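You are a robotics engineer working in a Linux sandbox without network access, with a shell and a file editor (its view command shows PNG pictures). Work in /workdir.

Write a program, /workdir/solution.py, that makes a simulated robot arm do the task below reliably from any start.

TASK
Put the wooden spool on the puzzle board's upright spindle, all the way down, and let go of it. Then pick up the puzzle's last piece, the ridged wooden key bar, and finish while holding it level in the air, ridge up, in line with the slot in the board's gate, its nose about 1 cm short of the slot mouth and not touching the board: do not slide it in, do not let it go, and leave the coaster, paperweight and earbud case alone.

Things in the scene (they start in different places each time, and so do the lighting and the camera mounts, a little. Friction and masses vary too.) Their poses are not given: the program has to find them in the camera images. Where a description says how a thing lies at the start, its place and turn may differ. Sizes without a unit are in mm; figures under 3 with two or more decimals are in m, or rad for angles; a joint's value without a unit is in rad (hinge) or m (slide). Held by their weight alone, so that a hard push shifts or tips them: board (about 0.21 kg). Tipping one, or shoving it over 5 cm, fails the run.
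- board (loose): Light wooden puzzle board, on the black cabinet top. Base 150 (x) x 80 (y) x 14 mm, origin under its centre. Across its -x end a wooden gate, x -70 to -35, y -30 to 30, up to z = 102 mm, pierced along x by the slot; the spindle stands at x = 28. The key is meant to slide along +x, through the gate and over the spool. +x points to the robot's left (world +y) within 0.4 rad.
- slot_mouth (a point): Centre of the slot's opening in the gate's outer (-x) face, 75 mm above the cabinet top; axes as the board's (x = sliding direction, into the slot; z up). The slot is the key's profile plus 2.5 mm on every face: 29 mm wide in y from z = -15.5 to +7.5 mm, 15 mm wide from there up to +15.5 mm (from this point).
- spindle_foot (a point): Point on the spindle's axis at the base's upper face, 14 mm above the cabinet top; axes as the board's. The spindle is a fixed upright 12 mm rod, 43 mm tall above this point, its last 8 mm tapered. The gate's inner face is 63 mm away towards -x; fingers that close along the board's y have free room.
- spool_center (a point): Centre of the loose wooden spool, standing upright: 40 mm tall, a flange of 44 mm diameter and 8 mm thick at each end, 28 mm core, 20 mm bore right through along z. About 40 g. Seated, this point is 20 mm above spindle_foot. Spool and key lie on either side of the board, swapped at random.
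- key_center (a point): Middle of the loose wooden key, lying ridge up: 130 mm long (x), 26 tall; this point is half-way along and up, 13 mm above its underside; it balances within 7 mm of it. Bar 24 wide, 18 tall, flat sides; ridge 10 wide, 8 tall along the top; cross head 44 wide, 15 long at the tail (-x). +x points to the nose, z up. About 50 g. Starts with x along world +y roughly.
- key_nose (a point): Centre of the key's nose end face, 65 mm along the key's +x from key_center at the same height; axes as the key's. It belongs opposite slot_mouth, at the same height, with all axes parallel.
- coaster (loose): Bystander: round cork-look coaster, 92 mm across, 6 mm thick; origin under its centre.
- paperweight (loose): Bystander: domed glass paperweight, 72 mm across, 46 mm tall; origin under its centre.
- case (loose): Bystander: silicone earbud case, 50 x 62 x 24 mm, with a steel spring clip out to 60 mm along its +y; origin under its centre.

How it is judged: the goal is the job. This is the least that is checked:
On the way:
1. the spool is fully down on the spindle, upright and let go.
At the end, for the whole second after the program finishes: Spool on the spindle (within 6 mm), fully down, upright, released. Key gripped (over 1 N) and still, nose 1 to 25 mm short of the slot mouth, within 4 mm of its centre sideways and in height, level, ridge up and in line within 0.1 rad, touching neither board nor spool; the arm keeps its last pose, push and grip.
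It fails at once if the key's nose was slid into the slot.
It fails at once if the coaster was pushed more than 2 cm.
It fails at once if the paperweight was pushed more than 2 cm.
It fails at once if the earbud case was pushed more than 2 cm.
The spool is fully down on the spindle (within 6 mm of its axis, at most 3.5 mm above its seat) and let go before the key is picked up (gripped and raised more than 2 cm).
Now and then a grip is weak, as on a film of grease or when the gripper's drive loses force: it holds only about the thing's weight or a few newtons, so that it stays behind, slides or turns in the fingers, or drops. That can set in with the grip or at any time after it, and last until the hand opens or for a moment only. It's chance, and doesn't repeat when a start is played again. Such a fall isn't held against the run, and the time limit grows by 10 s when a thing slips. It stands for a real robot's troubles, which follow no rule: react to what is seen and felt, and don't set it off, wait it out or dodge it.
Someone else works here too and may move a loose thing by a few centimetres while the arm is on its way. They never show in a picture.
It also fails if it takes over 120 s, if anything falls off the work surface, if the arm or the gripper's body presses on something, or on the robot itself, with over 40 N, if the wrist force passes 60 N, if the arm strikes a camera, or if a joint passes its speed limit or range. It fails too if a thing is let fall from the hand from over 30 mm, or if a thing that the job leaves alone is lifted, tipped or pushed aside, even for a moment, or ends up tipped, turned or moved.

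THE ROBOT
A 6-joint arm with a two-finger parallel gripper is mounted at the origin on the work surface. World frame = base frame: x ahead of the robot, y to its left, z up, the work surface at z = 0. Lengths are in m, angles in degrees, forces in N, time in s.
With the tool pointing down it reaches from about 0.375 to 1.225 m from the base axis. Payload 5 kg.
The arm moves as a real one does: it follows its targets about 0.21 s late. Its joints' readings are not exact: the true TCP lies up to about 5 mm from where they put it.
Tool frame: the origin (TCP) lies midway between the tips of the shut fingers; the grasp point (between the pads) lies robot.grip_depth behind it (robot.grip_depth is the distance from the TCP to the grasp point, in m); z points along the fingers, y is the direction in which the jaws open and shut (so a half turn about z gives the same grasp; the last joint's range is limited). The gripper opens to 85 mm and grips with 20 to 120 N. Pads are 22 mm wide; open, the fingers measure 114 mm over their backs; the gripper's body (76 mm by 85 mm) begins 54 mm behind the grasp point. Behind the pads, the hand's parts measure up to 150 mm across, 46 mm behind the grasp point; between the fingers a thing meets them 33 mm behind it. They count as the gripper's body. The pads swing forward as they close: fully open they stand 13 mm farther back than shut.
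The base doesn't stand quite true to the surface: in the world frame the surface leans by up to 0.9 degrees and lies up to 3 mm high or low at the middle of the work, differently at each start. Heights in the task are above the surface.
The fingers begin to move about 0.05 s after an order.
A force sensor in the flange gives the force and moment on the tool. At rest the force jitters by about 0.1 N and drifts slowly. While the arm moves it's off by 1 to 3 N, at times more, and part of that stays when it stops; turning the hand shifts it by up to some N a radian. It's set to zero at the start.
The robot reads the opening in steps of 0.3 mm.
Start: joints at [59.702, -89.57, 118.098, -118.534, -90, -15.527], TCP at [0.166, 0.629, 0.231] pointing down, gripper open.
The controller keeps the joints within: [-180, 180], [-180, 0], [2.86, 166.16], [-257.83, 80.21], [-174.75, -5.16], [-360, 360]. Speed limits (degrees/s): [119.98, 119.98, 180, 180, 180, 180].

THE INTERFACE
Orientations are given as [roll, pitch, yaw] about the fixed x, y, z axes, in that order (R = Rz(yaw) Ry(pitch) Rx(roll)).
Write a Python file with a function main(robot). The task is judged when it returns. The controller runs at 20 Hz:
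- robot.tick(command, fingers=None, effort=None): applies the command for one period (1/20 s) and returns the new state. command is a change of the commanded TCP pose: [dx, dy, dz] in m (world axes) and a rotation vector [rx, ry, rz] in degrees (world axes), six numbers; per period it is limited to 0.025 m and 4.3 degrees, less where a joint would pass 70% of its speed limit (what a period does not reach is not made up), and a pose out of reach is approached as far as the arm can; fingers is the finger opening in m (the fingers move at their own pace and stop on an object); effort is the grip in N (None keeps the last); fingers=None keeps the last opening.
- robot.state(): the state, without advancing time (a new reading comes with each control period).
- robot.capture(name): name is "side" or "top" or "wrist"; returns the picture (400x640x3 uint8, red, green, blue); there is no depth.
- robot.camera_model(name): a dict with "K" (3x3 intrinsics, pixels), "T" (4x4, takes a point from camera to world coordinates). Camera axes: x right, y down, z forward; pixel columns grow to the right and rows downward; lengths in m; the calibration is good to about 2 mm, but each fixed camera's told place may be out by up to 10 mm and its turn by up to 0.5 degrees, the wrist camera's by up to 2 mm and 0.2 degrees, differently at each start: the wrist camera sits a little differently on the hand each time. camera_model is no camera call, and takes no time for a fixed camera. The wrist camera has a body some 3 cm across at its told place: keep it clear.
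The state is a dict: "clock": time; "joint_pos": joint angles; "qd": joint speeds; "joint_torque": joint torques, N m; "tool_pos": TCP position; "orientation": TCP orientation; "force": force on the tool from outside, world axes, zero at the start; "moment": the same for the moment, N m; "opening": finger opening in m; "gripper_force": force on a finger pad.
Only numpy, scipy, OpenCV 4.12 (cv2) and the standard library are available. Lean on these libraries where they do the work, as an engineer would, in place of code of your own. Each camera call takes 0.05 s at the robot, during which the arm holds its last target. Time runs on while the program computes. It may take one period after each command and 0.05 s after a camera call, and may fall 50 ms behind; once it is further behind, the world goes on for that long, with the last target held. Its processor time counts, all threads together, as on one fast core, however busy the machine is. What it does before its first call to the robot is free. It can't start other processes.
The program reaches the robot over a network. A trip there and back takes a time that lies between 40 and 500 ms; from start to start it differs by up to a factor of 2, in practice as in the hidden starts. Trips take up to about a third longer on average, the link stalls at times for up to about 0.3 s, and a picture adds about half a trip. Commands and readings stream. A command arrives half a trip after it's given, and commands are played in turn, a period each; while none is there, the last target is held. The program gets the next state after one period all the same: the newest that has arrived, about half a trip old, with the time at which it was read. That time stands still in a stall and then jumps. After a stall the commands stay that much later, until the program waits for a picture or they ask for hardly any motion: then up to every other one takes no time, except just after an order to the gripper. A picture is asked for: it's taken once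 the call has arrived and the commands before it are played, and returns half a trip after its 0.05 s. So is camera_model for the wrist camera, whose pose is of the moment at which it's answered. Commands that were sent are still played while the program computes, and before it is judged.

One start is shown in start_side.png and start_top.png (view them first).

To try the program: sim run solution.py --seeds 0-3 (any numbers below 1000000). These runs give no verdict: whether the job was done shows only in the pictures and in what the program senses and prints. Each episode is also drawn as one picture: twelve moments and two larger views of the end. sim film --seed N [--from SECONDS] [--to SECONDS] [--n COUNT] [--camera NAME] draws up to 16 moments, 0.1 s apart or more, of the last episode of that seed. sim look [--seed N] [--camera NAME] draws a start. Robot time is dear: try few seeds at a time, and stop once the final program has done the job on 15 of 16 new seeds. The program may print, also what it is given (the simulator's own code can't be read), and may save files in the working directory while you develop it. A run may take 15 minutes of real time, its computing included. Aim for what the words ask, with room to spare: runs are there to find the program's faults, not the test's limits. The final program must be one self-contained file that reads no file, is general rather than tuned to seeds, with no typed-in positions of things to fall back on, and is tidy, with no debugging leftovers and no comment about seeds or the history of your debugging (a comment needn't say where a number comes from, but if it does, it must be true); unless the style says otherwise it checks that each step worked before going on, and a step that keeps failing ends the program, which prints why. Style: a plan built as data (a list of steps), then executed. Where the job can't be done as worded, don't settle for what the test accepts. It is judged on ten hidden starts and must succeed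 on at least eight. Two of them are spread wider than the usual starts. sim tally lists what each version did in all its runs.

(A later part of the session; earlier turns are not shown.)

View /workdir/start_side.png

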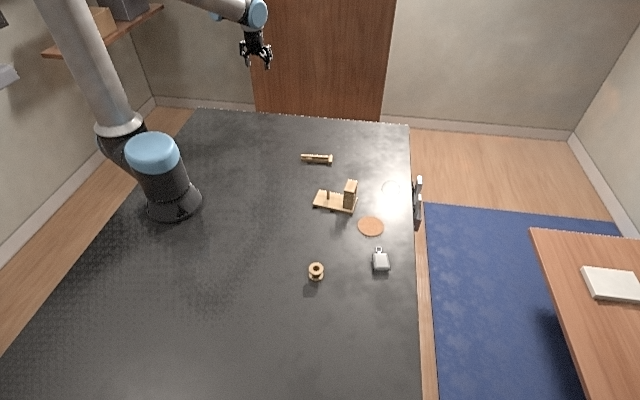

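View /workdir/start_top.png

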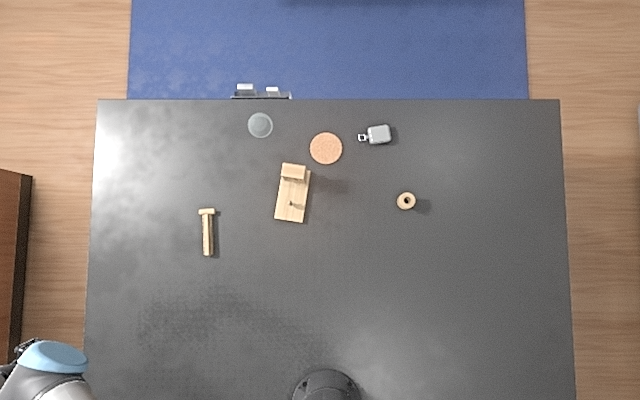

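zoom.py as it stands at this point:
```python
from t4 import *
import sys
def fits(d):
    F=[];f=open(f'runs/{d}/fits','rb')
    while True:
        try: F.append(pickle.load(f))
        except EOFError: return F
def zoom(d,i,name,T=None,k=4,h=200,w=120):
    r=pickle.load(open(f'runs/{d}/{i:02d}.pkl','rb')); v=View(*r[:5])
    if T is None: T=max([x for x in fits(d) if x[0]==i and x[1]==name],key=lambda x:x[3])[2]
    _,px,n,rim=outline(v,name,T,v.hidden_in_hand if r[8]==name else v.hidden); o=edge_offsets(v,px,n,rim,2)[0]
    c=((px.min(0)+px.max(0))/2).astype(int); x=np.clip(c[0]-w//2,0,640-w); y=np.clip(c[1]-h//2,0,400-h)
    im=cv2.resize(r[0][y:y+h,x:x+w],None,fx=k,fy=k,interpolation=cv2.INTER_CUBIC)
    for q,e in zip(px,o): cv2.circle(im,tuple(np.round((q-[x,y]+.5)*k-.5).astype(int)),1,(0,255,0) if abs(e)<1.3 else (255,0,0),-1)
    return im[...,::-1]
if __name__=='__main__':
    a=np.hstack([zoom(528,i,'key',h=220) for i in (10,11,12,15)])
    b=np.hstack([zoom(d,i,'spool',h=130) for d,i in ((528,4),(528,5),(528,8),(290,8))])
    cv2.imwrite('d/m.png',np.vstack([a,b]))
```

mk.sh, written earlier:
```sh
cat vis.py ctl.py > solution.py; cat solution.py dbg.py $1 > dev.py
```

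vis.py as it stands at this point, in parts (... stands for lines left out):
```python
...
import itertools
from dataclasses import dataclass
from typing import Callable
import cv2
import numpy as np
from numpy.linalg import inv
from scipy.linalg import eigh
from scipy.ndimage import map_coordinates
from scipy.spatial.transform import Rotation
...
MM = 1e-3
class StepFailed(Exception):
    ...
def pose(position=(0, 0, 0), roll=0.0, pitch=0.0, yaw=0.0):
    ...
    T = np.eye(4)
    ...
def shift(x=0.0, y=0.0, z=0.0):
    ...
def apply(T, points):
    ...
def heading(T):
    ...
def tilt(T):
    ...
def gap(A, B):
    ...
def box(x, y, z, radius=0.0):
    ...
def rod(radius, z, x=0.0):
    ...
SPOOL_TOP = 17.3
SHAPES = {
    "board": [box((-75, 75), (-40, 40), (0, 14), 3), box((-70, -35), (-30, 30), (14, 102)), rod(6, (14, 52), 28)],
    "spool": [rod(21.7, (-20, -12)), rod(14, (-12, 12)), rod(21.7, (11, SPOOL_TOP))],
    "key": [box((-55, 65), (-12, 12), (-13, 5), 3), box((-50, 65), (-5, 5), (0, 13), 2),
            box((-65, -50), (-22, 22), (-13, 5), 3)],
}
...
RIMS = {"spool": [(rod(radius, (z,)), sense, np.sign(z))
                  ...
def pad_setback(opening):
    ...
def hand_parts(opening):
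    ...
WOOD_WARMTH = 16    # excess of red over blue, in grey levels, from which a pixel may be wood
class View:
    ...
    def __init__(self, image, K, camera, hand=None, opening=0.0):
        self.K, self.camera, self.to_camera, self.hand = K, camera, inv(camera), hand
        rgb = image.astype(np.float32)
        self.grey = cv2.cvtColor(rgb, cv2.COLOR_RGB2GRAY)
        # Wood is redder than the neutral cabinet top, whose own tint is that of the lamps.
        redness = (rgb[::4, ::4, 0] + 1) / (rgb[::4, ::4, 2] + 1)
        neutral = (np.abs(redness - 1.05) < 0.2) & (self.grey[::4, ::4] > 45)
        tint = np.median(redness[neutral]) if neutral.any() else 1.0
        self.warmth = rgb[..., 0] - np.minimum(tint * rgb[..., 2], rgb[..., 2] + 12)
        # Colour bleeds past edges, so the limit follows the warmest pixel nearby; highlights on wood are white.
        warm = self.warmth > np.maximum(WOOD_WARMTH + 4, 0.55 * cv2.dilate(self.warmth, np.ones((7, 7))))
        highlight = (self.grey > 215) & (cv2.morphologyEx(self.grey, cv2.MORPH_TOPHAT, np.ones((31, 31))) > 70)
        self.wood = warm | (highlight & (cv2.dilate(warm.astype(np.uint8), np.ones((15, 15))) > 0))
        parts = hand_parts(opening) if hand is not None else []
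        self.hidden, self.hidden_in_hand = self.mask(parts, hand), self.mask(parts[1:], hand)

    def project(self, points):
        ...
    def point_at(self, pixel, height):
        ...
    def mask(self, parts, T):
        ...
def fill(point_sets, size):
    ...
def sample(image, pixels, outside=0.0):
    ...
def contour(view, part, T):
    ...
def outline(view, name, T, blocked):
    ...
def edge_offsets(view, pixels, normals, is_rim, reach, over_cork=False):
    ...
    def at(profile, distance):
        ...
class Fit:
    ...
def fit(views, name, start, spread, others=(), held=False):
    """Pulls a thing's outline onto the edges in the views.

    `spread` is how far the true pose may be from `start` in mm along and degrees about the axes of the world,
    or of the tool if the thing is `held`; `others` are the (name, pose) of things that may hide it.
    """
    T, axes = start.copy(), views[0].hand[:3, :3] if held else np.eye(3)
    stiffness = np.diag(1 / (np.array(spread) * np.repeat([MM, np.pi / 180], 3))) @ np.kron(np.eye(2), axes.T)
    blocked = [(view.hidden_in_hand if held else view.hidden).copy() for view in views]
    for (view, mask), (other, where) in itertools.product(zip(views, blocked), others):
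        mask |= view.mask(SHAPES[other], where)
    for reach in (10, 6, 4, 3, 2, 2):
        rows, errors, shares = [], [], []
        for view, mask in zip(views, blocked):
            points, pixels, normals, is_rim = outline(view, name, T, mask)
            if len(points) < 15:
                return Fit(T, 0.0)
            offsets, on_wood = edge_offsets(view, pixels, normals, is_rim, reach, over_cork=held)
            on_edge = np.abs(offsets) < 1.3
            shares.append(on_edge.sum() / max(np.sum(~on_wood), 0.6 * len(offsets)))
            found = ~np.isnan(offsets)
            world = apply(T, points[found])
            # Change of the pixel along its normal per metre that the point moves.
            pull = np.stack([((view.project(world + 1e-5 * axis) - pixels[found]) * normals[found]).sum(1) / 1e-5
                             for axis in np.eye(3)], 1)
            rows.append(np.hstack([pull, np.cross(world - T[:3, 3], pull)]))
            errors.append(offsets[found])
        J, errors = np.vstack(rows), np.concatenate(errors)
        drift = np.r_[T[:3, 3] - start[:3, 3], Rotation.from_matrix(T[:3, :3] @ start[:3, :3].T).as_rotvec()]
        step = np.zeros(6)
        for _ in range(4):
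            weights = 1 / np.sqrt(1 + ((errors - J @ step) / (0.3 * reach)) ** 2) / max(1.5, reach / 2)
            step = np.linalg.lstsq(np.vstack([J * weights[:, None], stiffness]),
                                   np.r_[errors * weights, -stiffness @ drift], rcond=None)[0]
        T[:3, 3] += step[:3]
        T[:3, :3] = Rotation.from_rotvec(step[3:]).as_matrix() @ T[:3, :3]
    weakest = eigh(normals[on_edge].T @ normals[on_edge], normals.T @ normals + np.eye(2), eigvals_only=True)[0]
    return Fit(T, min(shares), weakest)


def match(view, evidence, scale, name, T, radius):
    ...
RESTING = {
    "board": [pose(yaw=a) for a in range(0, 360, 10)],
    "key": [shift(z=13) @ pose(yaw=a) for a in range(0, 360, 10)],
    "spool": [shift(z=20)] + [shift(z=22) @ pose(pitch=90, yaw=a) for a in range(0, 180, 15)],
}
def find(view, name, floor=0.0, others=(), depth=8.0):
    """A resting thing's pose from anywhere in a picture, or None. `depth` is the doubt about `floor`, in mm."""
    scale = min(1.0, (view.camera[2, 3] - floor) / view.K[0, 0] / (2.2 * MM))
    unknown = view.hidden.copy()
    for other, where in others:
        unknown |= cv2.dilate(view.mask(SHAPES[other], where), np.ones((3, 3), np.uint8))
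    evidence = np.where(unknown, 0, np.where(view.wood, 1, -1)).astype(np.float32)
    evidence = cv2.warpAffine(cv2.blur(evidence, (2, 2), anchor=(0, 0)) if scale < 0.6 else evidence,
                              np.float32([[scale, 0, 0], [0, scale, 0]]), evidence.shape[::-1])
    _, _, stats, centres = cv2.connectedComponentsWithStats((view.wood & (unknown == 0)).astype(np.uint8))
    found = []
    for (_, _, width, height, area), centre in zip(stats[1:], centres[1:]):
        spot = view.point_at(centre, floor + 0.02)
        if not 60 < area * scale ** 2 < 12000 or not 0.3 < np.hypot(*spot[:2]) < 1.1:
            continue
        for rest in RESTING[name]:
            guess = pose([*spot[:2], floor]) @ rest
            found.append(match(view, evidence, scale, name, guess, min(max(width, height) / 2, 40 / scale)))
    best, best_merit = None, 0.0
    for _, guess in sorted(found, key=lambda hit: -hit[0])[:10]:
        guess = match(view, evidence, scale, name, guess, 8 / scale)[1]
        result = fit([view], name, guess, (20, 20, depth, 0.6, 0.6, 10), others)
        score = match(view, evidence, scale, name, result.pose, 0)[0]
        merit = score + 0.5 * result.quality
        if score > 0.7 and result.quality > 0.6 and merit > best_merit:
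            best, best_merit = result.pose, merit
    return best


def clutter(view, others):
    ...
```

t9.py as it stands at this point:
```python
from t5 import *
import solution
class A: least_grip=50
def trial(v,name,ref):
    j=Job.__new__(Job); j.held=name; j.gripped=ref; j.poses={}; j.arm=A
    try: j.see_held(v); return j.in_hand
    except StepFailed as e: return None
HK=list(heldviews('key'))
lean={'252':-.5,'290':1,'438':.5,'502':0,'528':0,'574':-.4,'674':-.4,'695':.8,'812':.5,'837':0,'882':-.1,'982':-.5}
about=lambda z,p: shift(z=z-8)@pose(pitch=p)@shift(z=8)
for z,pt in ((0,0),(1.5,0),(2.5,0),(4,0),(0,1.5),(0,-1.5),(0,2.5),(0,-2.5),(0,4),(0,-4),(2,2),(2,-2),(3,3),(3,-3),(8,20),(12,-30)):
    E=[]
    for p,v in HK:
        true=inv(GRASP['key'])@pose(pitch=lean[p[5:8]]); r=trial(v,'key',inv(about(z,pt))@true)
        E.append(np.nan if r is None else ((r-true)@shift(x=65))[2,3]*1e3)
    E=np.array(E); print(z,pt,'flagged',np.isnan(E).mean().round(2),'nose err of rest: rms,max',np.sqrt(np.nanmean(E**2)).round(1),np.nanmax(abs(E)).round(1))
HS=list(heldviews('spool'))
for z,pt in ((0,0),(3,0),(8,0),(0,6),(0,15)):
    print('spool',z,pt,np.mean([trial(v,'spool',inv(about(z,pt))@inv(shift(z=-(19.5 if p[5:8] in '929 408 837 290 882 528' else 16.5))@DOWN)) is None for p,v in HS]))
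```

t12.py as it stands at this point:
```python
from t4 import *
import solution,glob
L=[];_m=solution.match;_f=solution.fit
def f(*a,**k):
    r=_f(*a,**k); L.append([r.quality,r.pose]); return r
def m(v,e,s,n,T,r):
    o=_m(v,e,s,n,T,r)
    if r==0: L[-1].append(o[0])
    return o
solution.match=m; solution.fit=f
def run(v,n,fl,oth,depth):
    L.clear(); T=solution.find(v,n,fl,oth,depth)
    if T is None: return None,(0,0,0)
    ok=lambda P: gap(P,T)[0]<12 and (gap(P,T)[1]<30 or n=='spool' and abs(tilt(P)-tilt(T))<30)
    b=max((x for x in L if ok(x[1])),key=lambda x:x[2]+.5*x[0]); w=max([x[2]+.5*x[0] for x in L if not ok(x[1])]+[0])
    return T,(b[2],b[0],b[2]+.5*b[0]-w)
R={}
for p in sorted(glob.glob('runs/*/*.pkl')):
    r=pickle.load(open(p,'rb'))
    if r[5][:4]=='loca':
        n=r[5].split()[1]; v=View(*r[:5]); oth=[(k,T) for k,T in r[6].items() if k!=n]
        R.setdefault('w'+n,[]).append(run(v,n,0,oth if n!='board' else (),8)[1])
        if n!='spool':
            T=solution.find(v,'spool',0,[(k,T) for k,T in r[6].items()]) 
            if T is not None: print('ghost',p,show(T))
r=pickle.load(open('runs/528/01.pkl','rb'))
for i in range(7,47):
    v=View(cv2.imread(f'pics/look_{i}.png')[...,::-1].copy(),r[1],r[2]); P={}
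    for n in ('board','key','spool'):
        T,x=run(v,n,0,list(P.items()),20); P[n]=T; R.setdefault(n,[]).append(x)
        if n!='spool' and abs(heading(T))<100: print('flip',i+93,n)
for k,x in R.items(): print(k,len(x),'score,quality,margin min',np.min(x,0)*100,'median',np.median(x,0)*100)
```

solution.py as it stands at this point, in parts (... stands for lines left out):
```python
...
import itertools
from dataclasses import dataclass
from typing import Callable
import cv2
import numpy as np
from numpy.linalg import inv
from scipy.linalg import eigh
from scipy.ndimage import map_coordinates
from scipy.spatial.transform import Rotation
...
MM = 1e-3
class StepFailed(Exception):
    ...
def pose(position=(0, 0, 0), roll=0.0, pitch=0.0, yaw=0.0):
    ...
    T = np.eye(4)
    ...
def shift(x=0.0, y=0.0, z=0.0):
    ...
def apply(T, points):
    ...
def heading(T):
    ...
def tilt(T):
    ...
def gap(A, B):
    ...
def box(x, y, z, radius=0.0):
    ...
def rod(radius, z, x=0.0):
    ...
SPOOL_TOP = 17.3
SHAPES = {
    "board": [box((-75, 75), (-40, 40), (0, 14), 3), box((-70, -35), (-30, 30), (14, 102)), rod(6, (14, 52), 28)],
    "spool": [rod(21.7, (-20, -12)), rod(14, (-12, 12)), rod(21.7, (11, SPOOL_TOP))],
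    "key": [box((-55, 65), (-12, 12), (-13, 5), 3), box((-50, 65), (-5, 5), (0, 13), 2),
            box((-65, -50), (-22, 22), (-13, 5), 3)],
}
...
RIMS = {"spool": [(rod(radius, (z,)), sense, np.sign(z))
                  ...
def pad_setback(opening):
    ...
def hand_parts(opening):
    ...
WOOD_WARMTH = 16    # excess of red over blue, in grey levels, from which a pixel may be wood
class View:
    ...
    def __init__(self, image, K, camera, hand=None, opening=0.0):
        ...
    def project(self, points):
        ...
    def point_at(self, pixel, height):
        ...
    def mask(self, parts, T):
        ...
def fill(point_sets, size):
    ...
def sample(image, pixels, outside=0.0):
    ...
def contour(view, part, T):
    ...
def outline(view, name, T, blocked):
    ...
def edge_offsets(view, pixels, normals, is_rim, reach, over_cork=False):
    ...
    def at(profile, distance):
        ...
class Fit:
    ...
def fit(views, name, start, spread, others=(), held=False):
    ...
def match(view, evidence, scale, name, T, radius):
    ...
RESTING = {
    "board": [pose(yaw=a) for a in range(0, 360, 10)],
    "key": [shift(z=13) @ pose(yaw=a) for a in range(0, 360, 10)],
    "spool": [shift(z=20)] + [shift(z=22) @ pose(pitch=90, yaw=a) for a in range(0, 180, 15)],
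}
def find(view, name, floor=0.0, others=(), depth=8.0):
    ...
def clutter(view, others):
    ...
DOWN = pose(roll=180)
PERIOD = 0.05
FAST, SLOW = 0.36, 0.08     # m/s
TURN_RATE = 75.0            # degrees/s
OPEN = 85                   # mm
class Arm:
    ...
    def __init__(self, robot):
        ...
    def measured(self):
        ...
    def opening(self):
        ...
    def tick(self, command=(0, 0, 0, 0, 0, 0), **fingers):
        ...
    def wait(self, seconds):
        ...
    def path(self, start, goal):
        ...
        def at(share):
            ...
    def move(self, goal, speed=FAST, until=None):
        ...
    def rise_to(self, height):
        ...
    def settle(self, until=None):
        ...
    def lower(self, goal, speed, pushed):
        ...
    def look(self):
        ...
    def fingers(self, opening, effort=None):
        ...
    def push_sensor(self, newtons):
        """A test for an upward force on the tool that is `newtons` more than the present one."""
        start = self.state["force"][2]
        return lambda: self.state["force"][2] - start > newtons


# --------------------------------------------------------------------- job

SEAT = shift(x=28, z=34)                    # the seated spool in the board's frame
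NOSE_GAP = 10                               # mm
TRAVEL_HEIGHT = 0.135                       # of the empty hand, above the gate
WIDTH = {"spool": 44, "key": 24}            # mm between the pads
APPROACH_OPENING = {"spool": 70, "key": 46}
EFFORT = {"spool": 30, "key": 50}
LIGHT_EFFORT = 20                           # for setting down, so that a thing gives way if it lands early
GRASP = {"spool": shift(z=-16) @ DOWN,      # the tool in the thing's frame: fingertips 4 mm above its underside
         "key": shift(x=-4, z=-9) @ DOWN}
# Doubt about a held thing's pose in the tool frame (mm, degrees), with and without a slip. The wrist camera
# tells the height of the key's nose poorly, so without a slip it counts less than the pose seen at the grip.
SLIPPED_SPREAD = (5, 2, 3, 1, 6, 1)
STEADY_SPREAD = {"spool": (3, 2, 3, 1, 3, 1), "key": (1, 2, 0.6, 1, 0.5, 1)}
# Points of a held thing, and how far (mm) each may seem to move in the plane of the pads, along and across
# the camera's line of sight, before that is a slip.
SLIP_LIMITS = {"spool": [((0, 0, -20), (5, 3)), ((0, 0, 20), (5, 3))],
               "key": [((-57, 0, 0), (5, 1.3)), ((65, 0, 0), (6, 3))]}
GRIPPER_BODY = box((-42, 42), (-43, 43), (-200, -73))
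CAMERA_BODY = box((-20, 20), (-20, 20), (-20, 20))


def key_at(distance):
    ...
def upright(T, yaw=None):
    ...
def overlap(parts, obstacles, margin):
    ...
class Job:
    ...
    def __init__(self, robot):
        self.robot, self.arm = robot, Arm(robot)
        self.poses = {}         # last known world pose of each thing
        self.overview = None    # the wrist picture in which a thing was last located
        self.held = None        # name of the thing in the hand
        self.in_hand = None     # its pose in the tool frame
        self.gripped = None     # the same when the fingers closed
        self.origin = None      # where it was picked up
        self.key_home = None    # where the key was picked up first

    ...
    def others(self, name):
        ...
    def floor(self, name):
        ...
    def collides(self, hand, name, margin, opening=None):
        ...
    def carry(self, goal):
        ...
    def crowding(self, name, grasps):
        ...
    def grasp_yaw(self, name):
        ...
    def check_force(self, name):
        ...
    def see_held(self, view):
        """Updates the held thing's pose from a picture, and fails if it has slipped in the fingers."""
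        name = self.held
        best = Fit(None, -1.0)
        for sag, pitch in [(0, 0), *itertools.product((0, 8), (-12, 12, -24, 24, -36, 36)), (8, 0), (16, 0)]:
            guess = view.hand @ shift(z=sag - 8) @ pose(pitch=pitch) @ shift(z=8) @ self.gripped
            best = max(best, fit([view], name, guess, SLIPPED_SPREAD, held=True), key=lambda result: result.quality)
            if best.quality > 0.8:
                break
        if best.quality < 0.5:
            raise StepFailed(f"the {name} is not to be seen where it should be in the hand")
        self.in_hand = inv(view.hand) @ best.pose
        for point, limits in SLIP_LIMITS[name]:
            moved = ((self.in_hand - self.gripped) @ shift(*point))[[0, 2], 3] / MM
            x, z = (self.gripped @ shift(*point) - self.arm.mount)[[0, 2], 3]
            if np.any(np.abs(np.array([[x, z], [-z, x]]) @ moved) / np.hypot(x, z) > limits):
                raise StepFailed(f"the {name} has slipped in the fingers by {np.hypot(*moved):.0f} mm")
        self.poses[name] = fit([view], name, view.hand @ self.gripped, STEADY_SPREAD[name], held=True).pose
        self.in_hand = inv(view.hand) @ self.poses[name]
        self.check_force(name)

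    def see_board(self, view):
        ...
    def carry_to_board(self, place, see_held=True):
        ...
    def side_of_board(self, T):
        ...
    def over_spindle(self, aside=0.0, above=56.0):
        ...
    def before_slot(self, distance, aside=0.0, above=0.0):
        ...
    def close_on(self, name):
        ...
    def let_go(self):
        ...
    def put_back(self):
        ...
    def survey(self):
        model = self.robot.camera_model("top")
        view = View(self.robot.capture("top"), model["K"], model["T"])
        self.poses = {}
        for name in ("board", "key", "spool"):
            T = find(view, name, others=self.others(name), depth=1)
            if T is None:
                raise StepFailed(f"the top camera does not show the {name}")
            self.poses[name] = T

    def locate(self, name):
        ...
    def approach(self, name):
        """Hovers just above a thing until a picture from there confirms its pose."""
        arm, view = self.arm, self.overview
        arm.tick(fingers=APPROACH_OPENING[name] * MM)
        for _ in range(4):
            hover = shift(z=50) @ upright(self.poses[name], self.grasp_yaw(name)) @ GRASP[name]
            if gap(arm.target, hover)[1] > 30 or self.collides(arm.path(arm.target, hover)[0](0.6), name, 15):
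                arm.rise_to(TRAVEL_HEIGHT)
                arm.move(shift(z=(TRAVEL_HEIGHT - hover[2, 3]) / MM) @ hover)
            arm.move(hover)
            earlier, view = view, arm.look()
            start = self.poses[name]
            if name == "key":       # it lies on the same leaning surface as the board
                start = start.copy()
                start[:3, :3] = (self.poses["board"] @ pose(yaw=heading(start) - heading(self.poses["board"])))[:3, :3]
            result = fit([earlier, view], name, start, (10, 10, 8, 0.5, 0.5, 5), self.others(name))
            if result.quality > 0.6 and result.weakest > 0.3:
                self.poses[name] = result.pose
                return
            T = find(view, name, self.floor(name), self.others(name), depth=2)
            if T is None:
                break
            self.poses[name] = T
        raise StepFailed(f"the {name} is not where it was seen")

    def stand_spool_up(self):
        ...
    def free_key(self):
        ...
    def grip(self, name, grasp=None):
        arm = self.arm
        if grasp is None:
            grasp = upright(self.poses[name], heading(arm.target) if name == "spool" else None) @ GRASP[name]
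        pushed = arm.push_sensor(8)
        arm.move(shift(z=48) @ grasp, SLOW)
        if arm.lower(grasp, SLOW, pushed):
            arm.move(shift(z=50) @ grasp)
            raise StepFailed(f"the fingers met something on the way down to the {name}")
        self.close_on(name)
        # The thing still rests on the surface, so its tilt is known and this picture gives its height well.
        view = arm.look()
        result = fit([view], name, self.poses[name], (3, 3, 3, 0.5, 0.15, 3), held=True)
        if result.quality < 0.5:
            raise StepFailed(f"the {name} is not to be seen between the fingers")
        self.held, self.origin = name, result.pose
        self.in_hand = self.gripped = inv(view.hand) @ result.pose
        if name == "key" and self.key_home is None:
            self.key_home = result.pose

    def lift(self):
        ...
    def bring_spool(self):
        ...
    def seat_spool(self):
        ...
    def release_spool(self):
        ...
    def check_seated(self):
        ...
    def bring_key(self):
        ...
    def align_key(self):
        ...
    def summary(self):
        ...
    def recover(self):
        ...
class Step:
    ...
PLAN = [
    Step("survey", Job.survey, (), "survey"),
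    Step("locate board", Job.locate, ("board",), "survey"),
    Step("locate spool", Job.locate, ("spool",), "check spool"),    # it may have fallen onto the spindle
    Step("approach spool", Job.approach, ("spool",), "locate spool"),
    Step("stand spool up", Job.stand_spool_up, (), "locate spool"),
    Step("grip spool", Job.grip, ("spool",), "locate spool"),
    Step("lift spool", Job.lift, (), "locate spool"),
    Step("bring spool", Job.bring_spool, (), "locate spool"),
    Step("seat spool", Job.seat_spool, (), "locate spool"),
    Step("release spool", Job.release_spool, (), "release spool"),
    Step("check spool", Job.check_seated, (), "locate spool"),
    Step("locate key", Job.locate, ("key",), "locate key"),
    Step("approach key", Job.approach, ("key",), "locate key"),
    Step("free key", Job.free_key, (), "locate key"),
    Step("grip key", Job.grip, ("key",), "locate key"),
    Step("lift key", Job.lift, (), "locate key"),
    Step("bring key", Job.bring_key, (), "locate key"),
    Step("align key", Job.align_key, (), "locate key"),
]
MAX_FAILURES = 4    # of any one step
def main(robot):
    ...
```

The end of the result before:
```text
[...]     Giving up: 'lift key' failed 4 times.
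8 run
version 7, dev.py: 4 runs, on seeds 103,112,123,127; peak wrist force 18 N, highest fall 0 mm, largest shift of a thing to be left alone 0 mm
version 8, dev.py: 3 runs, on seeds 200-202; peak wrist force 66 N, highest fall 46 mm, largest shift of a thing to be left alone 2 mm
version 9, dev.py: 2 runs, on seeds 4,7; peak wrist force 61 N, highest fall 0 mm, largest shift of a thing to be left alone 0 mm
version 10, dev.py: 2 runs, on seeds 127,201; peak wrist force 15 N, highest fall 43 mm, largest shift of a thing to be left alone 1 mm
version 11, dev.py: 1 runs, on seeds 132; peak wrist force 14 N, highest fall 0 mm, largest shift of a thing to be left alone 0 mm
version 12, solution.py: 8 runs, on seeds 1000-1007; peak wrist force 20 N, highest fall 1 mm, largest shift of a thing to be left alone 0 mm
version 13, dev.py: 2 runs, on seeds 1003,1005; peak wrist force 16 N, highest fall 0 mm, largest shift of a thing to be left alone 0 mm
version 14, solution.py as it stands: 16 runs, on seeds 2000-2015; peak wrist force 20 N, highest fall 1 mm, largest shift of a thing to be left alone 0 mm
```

```bash
cd /workdir; cat > stop.py <<'E'
MAX_FAILURES=1
E
sh mk.sh stop.py; sim run dev.py --seeds 2000,2015,2010 > d/log4; grep -E "DIR|key|seed|board|survey" d/log4 | cut -c1-230
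```

```text
seed 2000: ran (8.92 s, 0.89 s of it while the program computed)
    DIR runs/508
      0.0 survey:  b1:0.91
      6.9 locate board: [ 500.2   54.4    0.1   -0.    -0.2 -179.3] b2:0.99
    6.9 s, locate board: the wrist camera does not show the board
    Giving up: 'locate board' failed 1 times.
seed 2015: ran (46.28 s, 0.82 s of it while the program computed)
    DIR runs/992
      0.0 survey:  b1:1.00
      5.0 locate board: [ 524.9   73.     1.1    0.6   -0.1 -158.4] b2:0.98
     31.3 locate key: [ 461.5 -253.7   18.6    0.    -0.  -141.2] k10:1.00
     33.3 approach key: [ 461.8 -253.6   17.6    0.9   -0.1 -141.2] k11:0.98
     33.3 free key: [ 461.8 -253.6   17.6    0.9   -0.1 -141.2] 
     37.3 grip key: hand [ 3.5  2.6  3.9  1.  -0.1  0.1] o=22.6 g=50 k12:0.97
     39.3 lift key: hand [4.1 2.4 4.3 1.1 3.4 0.9] o=22.6 g=49 k13:0.95
    39.3 s, lift key: the key has slipped in the fingers by 4 mm
    Giving up: 'lift key' failed 1 times.
seed 2010: ran (41.17 s, 0.93 s of it while the program computed)
    DIR runs/432
      0.0 survey:  b1:0.87
      5.1 locate board: [552.3  27.2  -1.4   0.    0.1 168.6] b2:0.97
     32.6 locate key: [ 523.1 -434.    12.8   -0.    -0.   133.3] k10:0.99
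     34.7 approach key: [ 523.9 -433.9   11.1   -0.5    0.4  133.3] k11:0.98
     34.7 free key: [ 523.9 -433.9   11.1   -0.5    0.4  133.3] 
     37.6 grip key: [ 523.9 -433.9   11.1   -0.5    0.4  133.3] 
    37.6 s, grip key: the grip on the key fell to 2 N
    Giving up: 'grip key' failed 1 times.
seed 2000 drawn, picture: /workdir/pics/film_58_2000.png
seed 2010 drawn, picture: /workdir/pics/film_58_2010.png
seed 2015 drawn, picture: /workdir/pics/film_58_2015.png
```

```bash
cd /workdir; cat > t17.py <<'E'
from zoom import *
out=[]
for i in (2,3):
    r=pickle.load(open(f'runs/508/{i:02d}.pkl','rb')); v=View(*r[:5])
    out.append(np.hstack([r[0][...,::-1],cv2.applyColorMap(np.clip(v.warmth*3+30,0,255).astype(np.uint8),cv2.COLORMAP_TURBO),np.dstack([v.wood*255]*3).astype(np.uint8)]))
v=load(992,12)[0]
out.append(np.hstack([zoom(992,i,'key',h=220) for i in (11,12,13)]+[zoom(992,12,'key',h=220,T=v.hand@shift(y=-2.4)@inv(GRASP['key']))]))
cv2.imwrite('d/m.png',np.vstack(out))
for x in fits(508): 
    if x[0]>1: print(x[0],show(x[2]),round(x[3],2))
for x in fits(992):
    if x[0] in(5,6): print(x[0],show(DOWN@inv(load(992,x[0])[0].hand)@x[2]))
E
python3 t17.py
```

View /workdir/d/m.png

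```text
2 [ 500.6   47.9    5.7    0.5   -0.1 -179.3] 0.99
2 [505.5  45.4  -5.8   0.1   0.1   9.8] 0.35
2 [503.9  38.2 -13.1   0.4   0.    0.5] 0.73
2 [505.4  46.6  -5.3   0.1   0.1  11. ] 0.38
2 [505.7  27.3 -10.1   0.3   0.  -15.2] 0.21
2 [500.6  37.9   5.2  -0.   -0.  171.6] 0.26
2 [ 500.6   47.9    5.7    0.5   -0.1 -179.3] 0.99
2 [506.6  24.   -6.4   0.2   0.  -18.6] 0.2
2 [497.6  30.5   1.1  -0.   -0.  162.5] 0.19
2 [ 500.6   47.9    5.8    0.5   -0.1 -179.3] 0.99
3 [566.9  39.9  -0.7  -0.   -0.   90.6] 0.31
3 [ 499.9   48.7    6.2    0.3   -0.  -179.5] 0.93
3 [566.7  40.   -0.8  -0.    0.   90.4] 0.31
3 [539.2  53.   -0.8  -0.1  -0.   20.1] 0.4
3 [501.1  49.4   3.    0.    0.8   0.5] 0.64
3 [567.4  39.9  -1.1   0.   -0.   91.1] 0.31
3 [546.8  40.8 -15.5   0.6  -0.    1.6] 0.42
3 [ 499.9   48.7    6.2    0.3   -0.  -179.5] 0.93
3 [501.6  49.4   2.7   0.1   0.6   0.4] 0.7
3 [565.5  52.9  -2.4   0.    0.   55.8] 0.18
5 [  0.2   1.5  16.3  -0.6   0.5 159.8]
6 [  0.3   1.5  16.4  -0.8   1.1 159.8]
6 [  0.3   1.5  16.4  -0.8   1.  159.8]
```

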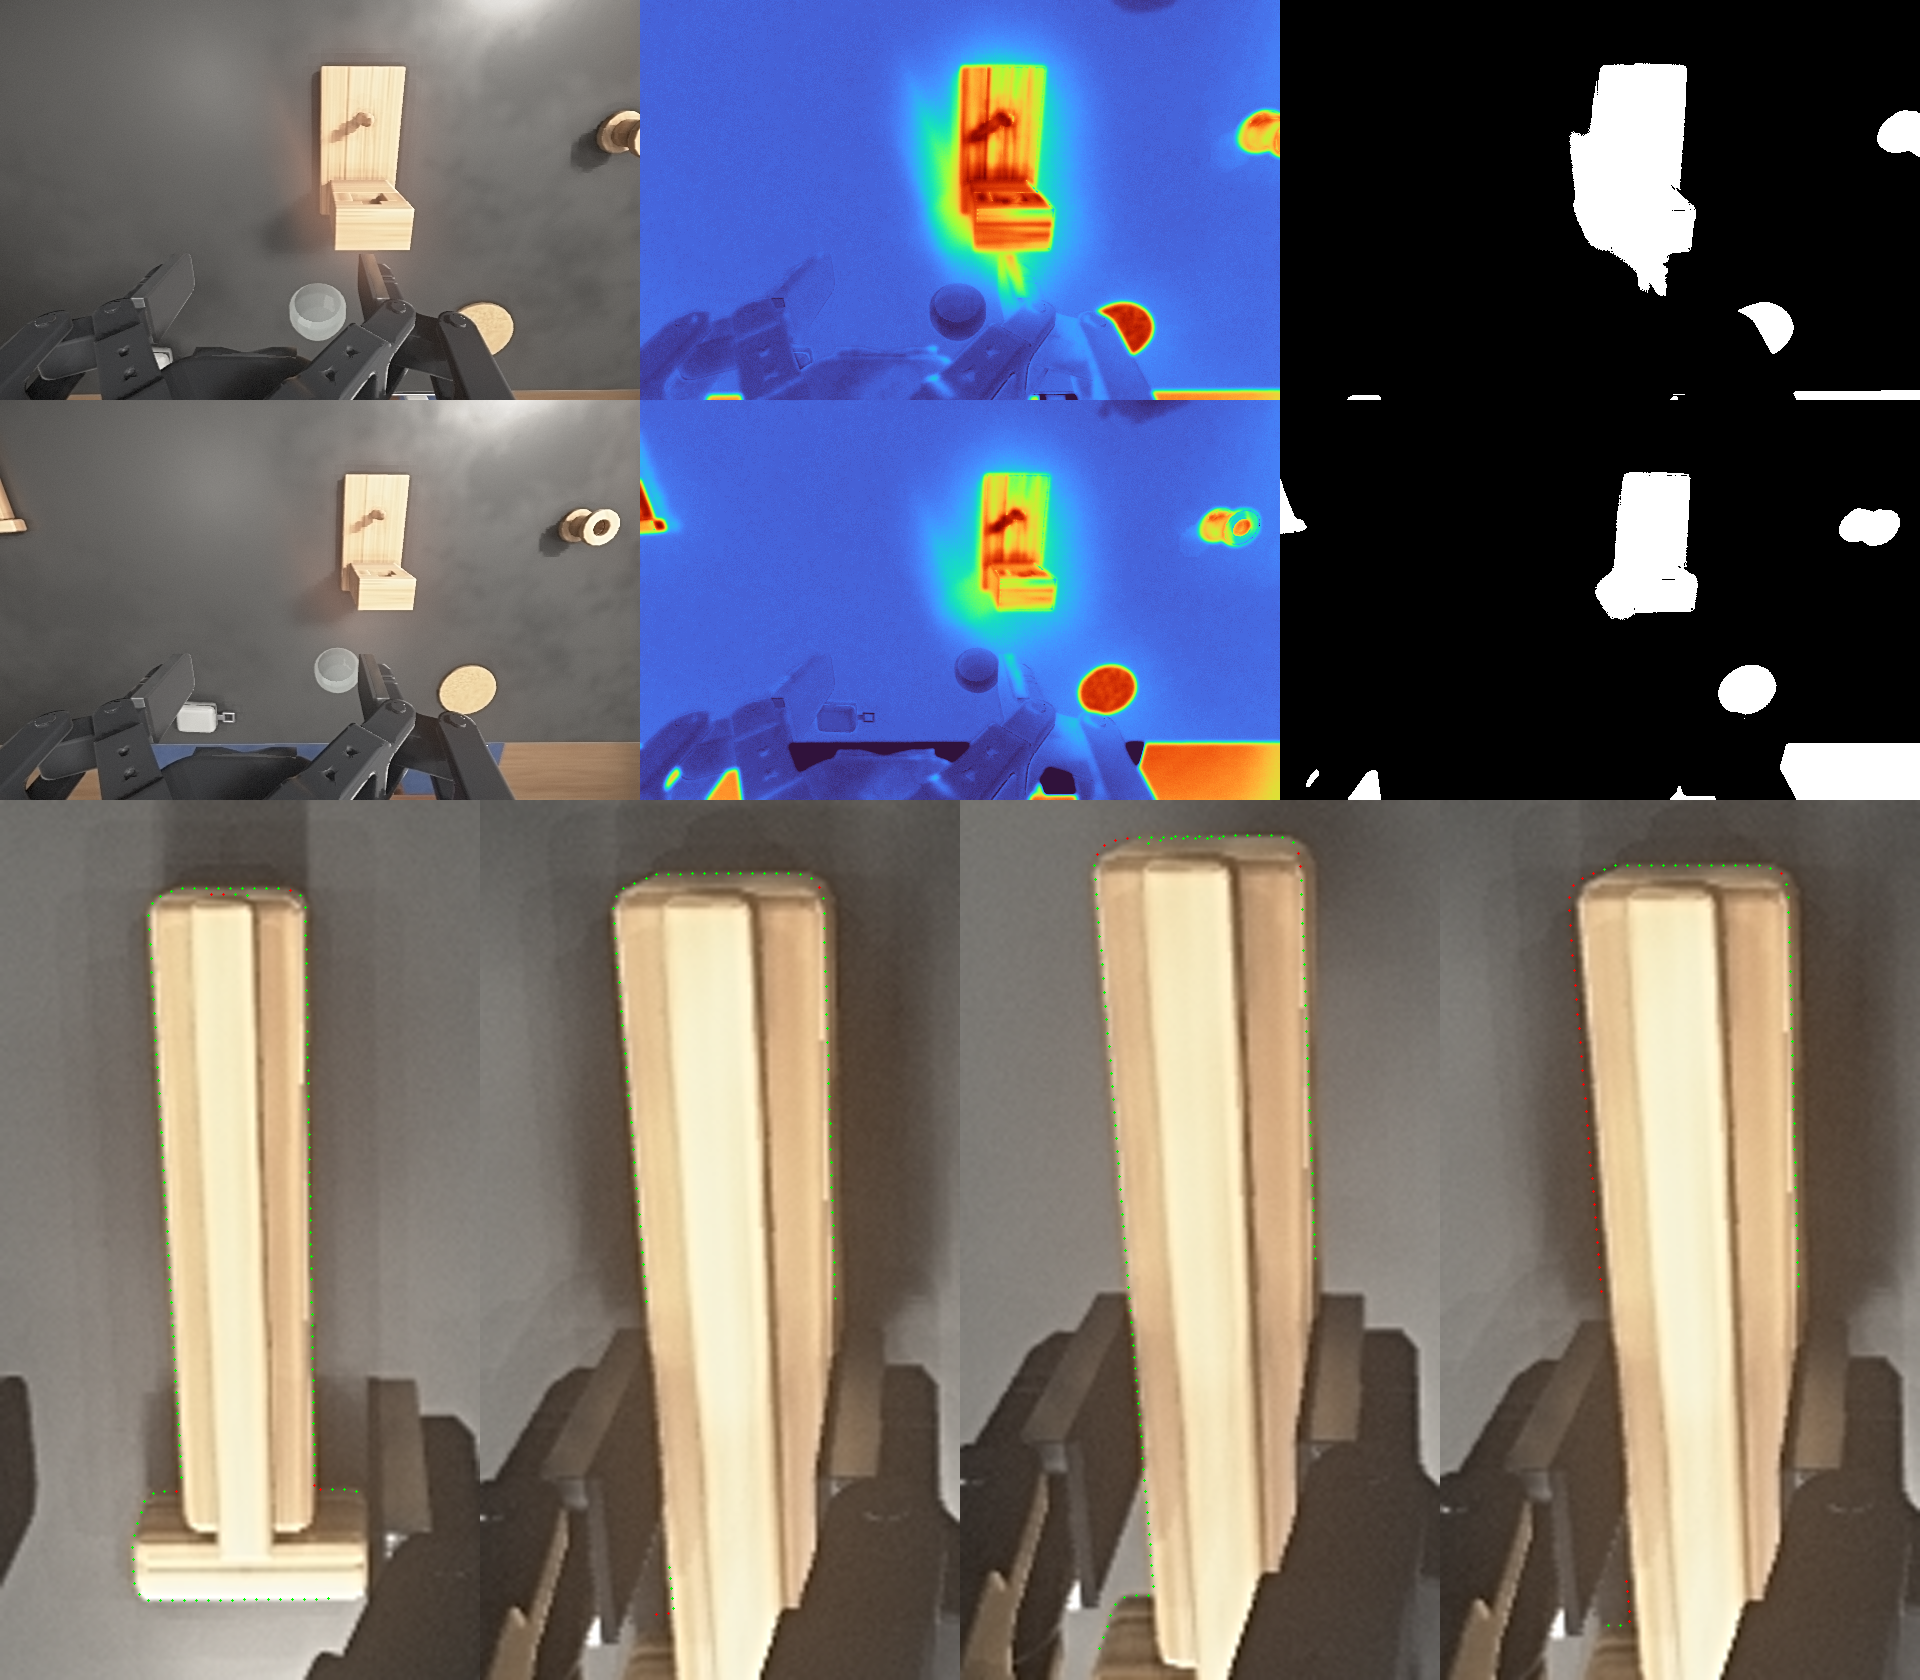

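```bash
cd /workdir; python3 - <<'E'
import pickle
im=pickle.load(open('runs/508/02.pkl','rb'))[0]
print(im[200,285:335:4].T, im[100,385:420:3].T, im[240:262:2,350].T,sep='\n')
def rep(a,b):
    global s
    assert a in s,a
    s=s.replace(a,b)
s=open('vis.py').read()
rep("""            if len(points) < 15:
""","""            if held and name == "key":      # its side towards the camera shows as a thin band: two edges in one
                points, pixels, normals, is_rim = (a[normals[:, 0] < 0.5] for a in (points, pixels, normals, is_rim))
            if len(points) < 15:
""".replace("points, pixels, normals, is_rim = (a[normals[:, 0] < 0.5] for a in (points, pixels, normals, is_rim))","clear = normals[:, 0] < 0.5\n                points, pixels, normals, is_rim = points[clear], pixels[clear], normals[clear], is_rim[clear]"))
open('vis.py','w').write(s)
s=open('ctl.py').read()
i=s.index("# Doubt about a held"); j=s.index("# Points of a held")
s=s[:i]+'''# Doubt about a held thing's pose in the tool frame (mm, degrees): as the fingers close, while the grip holds,
# and if it slips. The pads keep the key from moving sideways, which is what lets a picture tell its height.
SPREAD = {"spool": {"closing": (3, 3, 3, 0.5, 0.5, 1), "steady": (3, 2, 3, 1, 3, 1), "slipping": (5, 2, 3, 1, 6, 1)},
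          "key": {"closing": (1, 3, 0.3, 0.3, 0.1, 3), "steady": (1, 0.2, 0.5, 0.3, 0.5, 0.15),
                  "slipping": (5, 0.15, 4, 0.3, 6, 0.1)}}
'''+s[j:]
rep("SLIPPED_SPREAD, held","SPREAD[name][\"slipping\"], held")
rep("""            best = max(best, fit([view], name, guess, SPREAD[name]["slipping"], held=True), key=lambda result: result.quality)
""","""            result = fit([view], name, guess, SPREAD[name]["slipping"], held=True)
            best = result if result.quality > best.quality else best
""")
rep("STEADY_SPREAD[name]",'SPREAD[name]["steady"]')
rep("(3, 3, 3, 0.5, 0.15, 3), held",'SPREAD[name]["closing"], held')
rep("        # The thing still rests on the surface, so its tilt is known and this picture gives its height well.\n        view = arm.look()\n",
"        view = arm.look()       # what later pictures of the thing in the hand are compared with\n")
rep("""            start = self.poses[name]
            if name == "key":       # it lies on the same leaning surface as the board
                start = start.copy()
                start[:3, :3] = (self.poses["board"] @ pose(yaw=heading(start) - heading(self.poses["board"])))[:3, :3]
            result = fit([earlier, view], name, start, (10, 10, 8, 0.5, 0.5, 5), self.others(name))
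""","""            views, start, board = [earlier, view], self.poses[name].copy(), self.poses["board"]
            if name == "key":       # it leans as the board does, and its length gives its height from one picture
                start[:3, :3] = (board @ pose(yaw=heading(start) - heading(board)))[:3, :3]
                views = [view]
            result = fit(views, name, start, (10, 10, 8, 0.5, 0.5, 5), self.others(name))
""")
open('ctl.py','w').write(s)
E
sh mk.sh; cat > t18.py <<'E'
from zoom import *
import glob
rng=np.random.default_rng(0)
noisy=lambda r: View(np.clip(r[0]+rng.normal(0,1.5,(400,640,1)),0,255).astype(np.uint8),*r[1:5])
def sets():
  for d in sorted(glob.glob('runs/*')):
    ref=T=None
    for p in sorted(glob.glob(d+'/*.pkl')):
        r=pickle.load(open(p,'rb'))
        if r[5] in('approach key','free key') and r[4]>40 and r[3][2,3]<.1:
            T=r[6]['key'].copy(); B=r[6]['board']; T[:3,:3]=(B@pose(yaw=heading(T)-heading(B)))[:3,:3]
            T=fit([noisy(r)],'key',T,(10,10,8,.5,.5,5)).pose; ref=None
        elif r[5] in('grip key','lift key') and ref is None and T is not None:
            g=T if r[5]=='grip key' else shift(z=70)@T
            f=fit([noisy(r)],'key',g,SPREAD['key']['closing'],held=True); ref=inv(r[3])@f.pose; yield p,r,ref
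        elif r[8]=='key' and r[5].split()[0] in('lift','bring','align') and r[3][2,3]<.12 and ref is not None: yield p,r,ref
class A: least_grip=50
def trial(v,ref):
    A.mount=inv(v.hand)@v.camera; j=Job.__new__(Job); j.held='key'; j.gripped=ref; j.poses={}; j.arm=A
    try: j.see_held(v); return j.in_hand
    except StepFailed as e: return None
O=[]
for k in range(3):
  for p,r,ref in sets():
    v=noisy(r); f=fit([v],'key',v.hand@ref,SPREAD['key']['slipping'],held=True); H=inv(v.hand)@f.pose; o=[]
    for pt,lim in SLIP_LIMITS['key']:
        m=((H-ref)@shift(*pt))[[0,2],3]*1e3; x,z=(ref@shift(*pt)-inv(v.hand)@v.camera)[[0,2],3]; o+=list(np.array([[x,z],[-z,x]])@m/np.hypot(x,z))
    O.append(o+[f.quality*100])
    if (abs(np.array(o))>[3,.9,3.5,2]).any() or f.quality<.75: print(p,r[5],np.array(O[-1]),show(DOWN@ref))
O=np.array(O); print(len(O),'mean',O.mean(0),'std',O.std(0),'max',abs(O).max(0),'minq',O[:,4].min())
about=lambda z,p: shift(z=z-8)@pose(pitch=p)@shift(z=8)
V=[(noisy(r),ref) for p,r,ref in sets()]
for z,pt in ((0,0),(1.5,0),(2.5,0),(0,1.5),(0,-1.5),(0,2.5),(0,-2.5),(2,-2),(3,-3),(6,15),(10,-25)):
    R=[(trial(v,inv(about(z,pt))@ref),ref) for v,ref in V[::1 if z==0==pt else 3]]; E=np.array([np.nan if r is None else ((r-t)@shift(x=65))[2,3]*1e3 for r,t in R])
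    print(z,pt,'flagged',np.isnan(E).mean().round(2),'nose err of rest',np.sqrt(np.nanmean(E**2)).round(1),np.nanmax(abs(E)).round(1))
E
python3 t18.py
```

```text
[[120 122 125 127 126 128 132 137 136 167 178 168 161]
 [110 109 109 108 105 104 105 107 104 128 135 126 120]
 [103 101 101  98  94  92  91  93  87 104 108 101  91]]
[[251 244 241 249 247 254 118 138 141 140 143 144]
 [236 227 225 235 233 239 101 123 127 127 132 133]
 [199 188 188 199 198 208  83 115 119 120 125 127]]
[[243 240 243 246 252 174 151 149 153 150 149]
 [218 216 220 224 228 149 126 126 131 129 129]
 [176 173 178 184 193 124 111 115 121 119 119]]
318 mean [ 0.2 -0.2  0.2 -0.  96.2] std [0.4 0.2 0.8 0.3 4.4] max [  2.6   0.7   2.6   1.9 100. ] minq 80.0
0 0 flagged 0.0 nose err of rest 0.1 0.6
1.5 0 flagged 0.44 nose err of rest 1.1 1.2
2.5 0 flagged 1.0 nose err of rest nan nan
0 1.5 flagged 0.36 nose err of rest 1.5 2.0
0 -1.5 flagged 0.0 nose err of rest 1.4 1.9
0 2.5 flagged 1.0 nose err of rest nan nan
0 -2.5 flagged 0.58 nose err of rest 2.4 2.8
2 -2 flagged 0.11 nose err of rest 3.5 3.8
3 -3 flagged 0.92 nose err of rest 5.6 5.7
6 15 flagged 1.0 nose err of rest nan nan
10 -25 flagged 1.0 nose err of rest nan nan
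```

```bash
cd /workdir; python3 - <<'E'
def rep(a,b):
    global s
    assert a in s,a
    s=s.replace(a,b)
s=open('vis.py').read()
rep("""        highlight = (""","""        warm &= rgb[..., 1] - rgb[..., 2] > 0.3 * self.warmth + 0.5 * (tint - 1) * rgb[..., 2]     # not a red halo
        highlight = (""")
rep("""        if score > 0.7 and result.quality > 0.6 and merit > best_merit:
""","""        # A halo can spoil the score; an outline that fits all round makes up for that, unless it is a mere circle.
        sure = name != "spool" and result.quality > 0.85 and result.weakest > 0.6
        if score > (0.45 if sure else 0.7) and result.quality > 0.6 and merit > best_merit:
""")
open('vis.py','w').write(s)
s=open('ctl.py').read()
rep("((65, 0, 0), (6, 3))","((65, 0, 0), (5, 3))")
rep("""        model = self.robot.camera_model("top")
""","""        if gap(self.arm.target, self.parked)[0] > 10:       # out of the top camera's way
            self.arm.move(self.parked)
            self.arm.settle()
        model = self.robot.camera_model("top")
""")
rep("""        self.poses = {}         # last""","""        self.parked = self.arm.target
        self.poses = {}         # last""")
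open('ctl.py','w').write(s)
E
sh mk.sh; sed -i "s/R.setdefault('w'+n,\[\]).append(run(v,n,0,oth if n!='board' else (),8)\[1\])/x=run(v,n,0,oth if n!='board' or r[8] else (),8)[1]; R.setdefault('w'+n,[]).append(x); x[0]<.8 and print(p,n,np.array(x)*100)/" t12.py; python3 t12.py; python3 - <<'E'
import cv2,pickle,numpy as np
from solution import *
o=[]
for p in ('508/02','508/03','992/10','432/02','528/03','574/09'):
    r=pickle.load(open(f'runs/{p}.pkl','rb')); v=View(*r[:5]); im=r[0].copy(); im[v.wood]=im[v.wood]//2+np.uint8([0,120,0]); o.append(im)
cv2.imwrite('d/m.png',np.vstack([np.hstack(o[:3]),np.hstack(o[3:])])[...,::-1])
E
```

View /workdir/d/m.png

```text
runs/290/03.pkl spool [79.5 98.1 46.2]
runs/335/15.pkl key [72.9 98.  25.2]
runs/508/02.pkl board [79.2 99.2 42.3]
runs/632/06.pkl spool [77.8 92.8 33.8]
runs/632/10.pkl spool [78.8 97.1 42.8]
flip 103 board
flip 112 board
flip 114 board
flip 135 board
flip 136 board
flip 138 board
wboard 27 score,quality,margin min [79.2 93.3 20.6] median [94.5 99.2 34.5]
wspool 33 score,quality,margin min [77.8 88.7 33.2] median [85.8 94.3 41.8]
wkey 34 score,quality,margin min [72.9 98.  25.2] median [ 92.1 100.   29.3]
board 40 score,quality,margin min [93.1 92.2  0. ] median [ 95.4 100.    8.7]
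key 40 score,quality,margin min [81.4 79.6  9.2] median [88.2 96.9 17.4]
spool 40 score,quality,margin min [81.3 75.   6.4] median [89.8 88.9 16. ]
```

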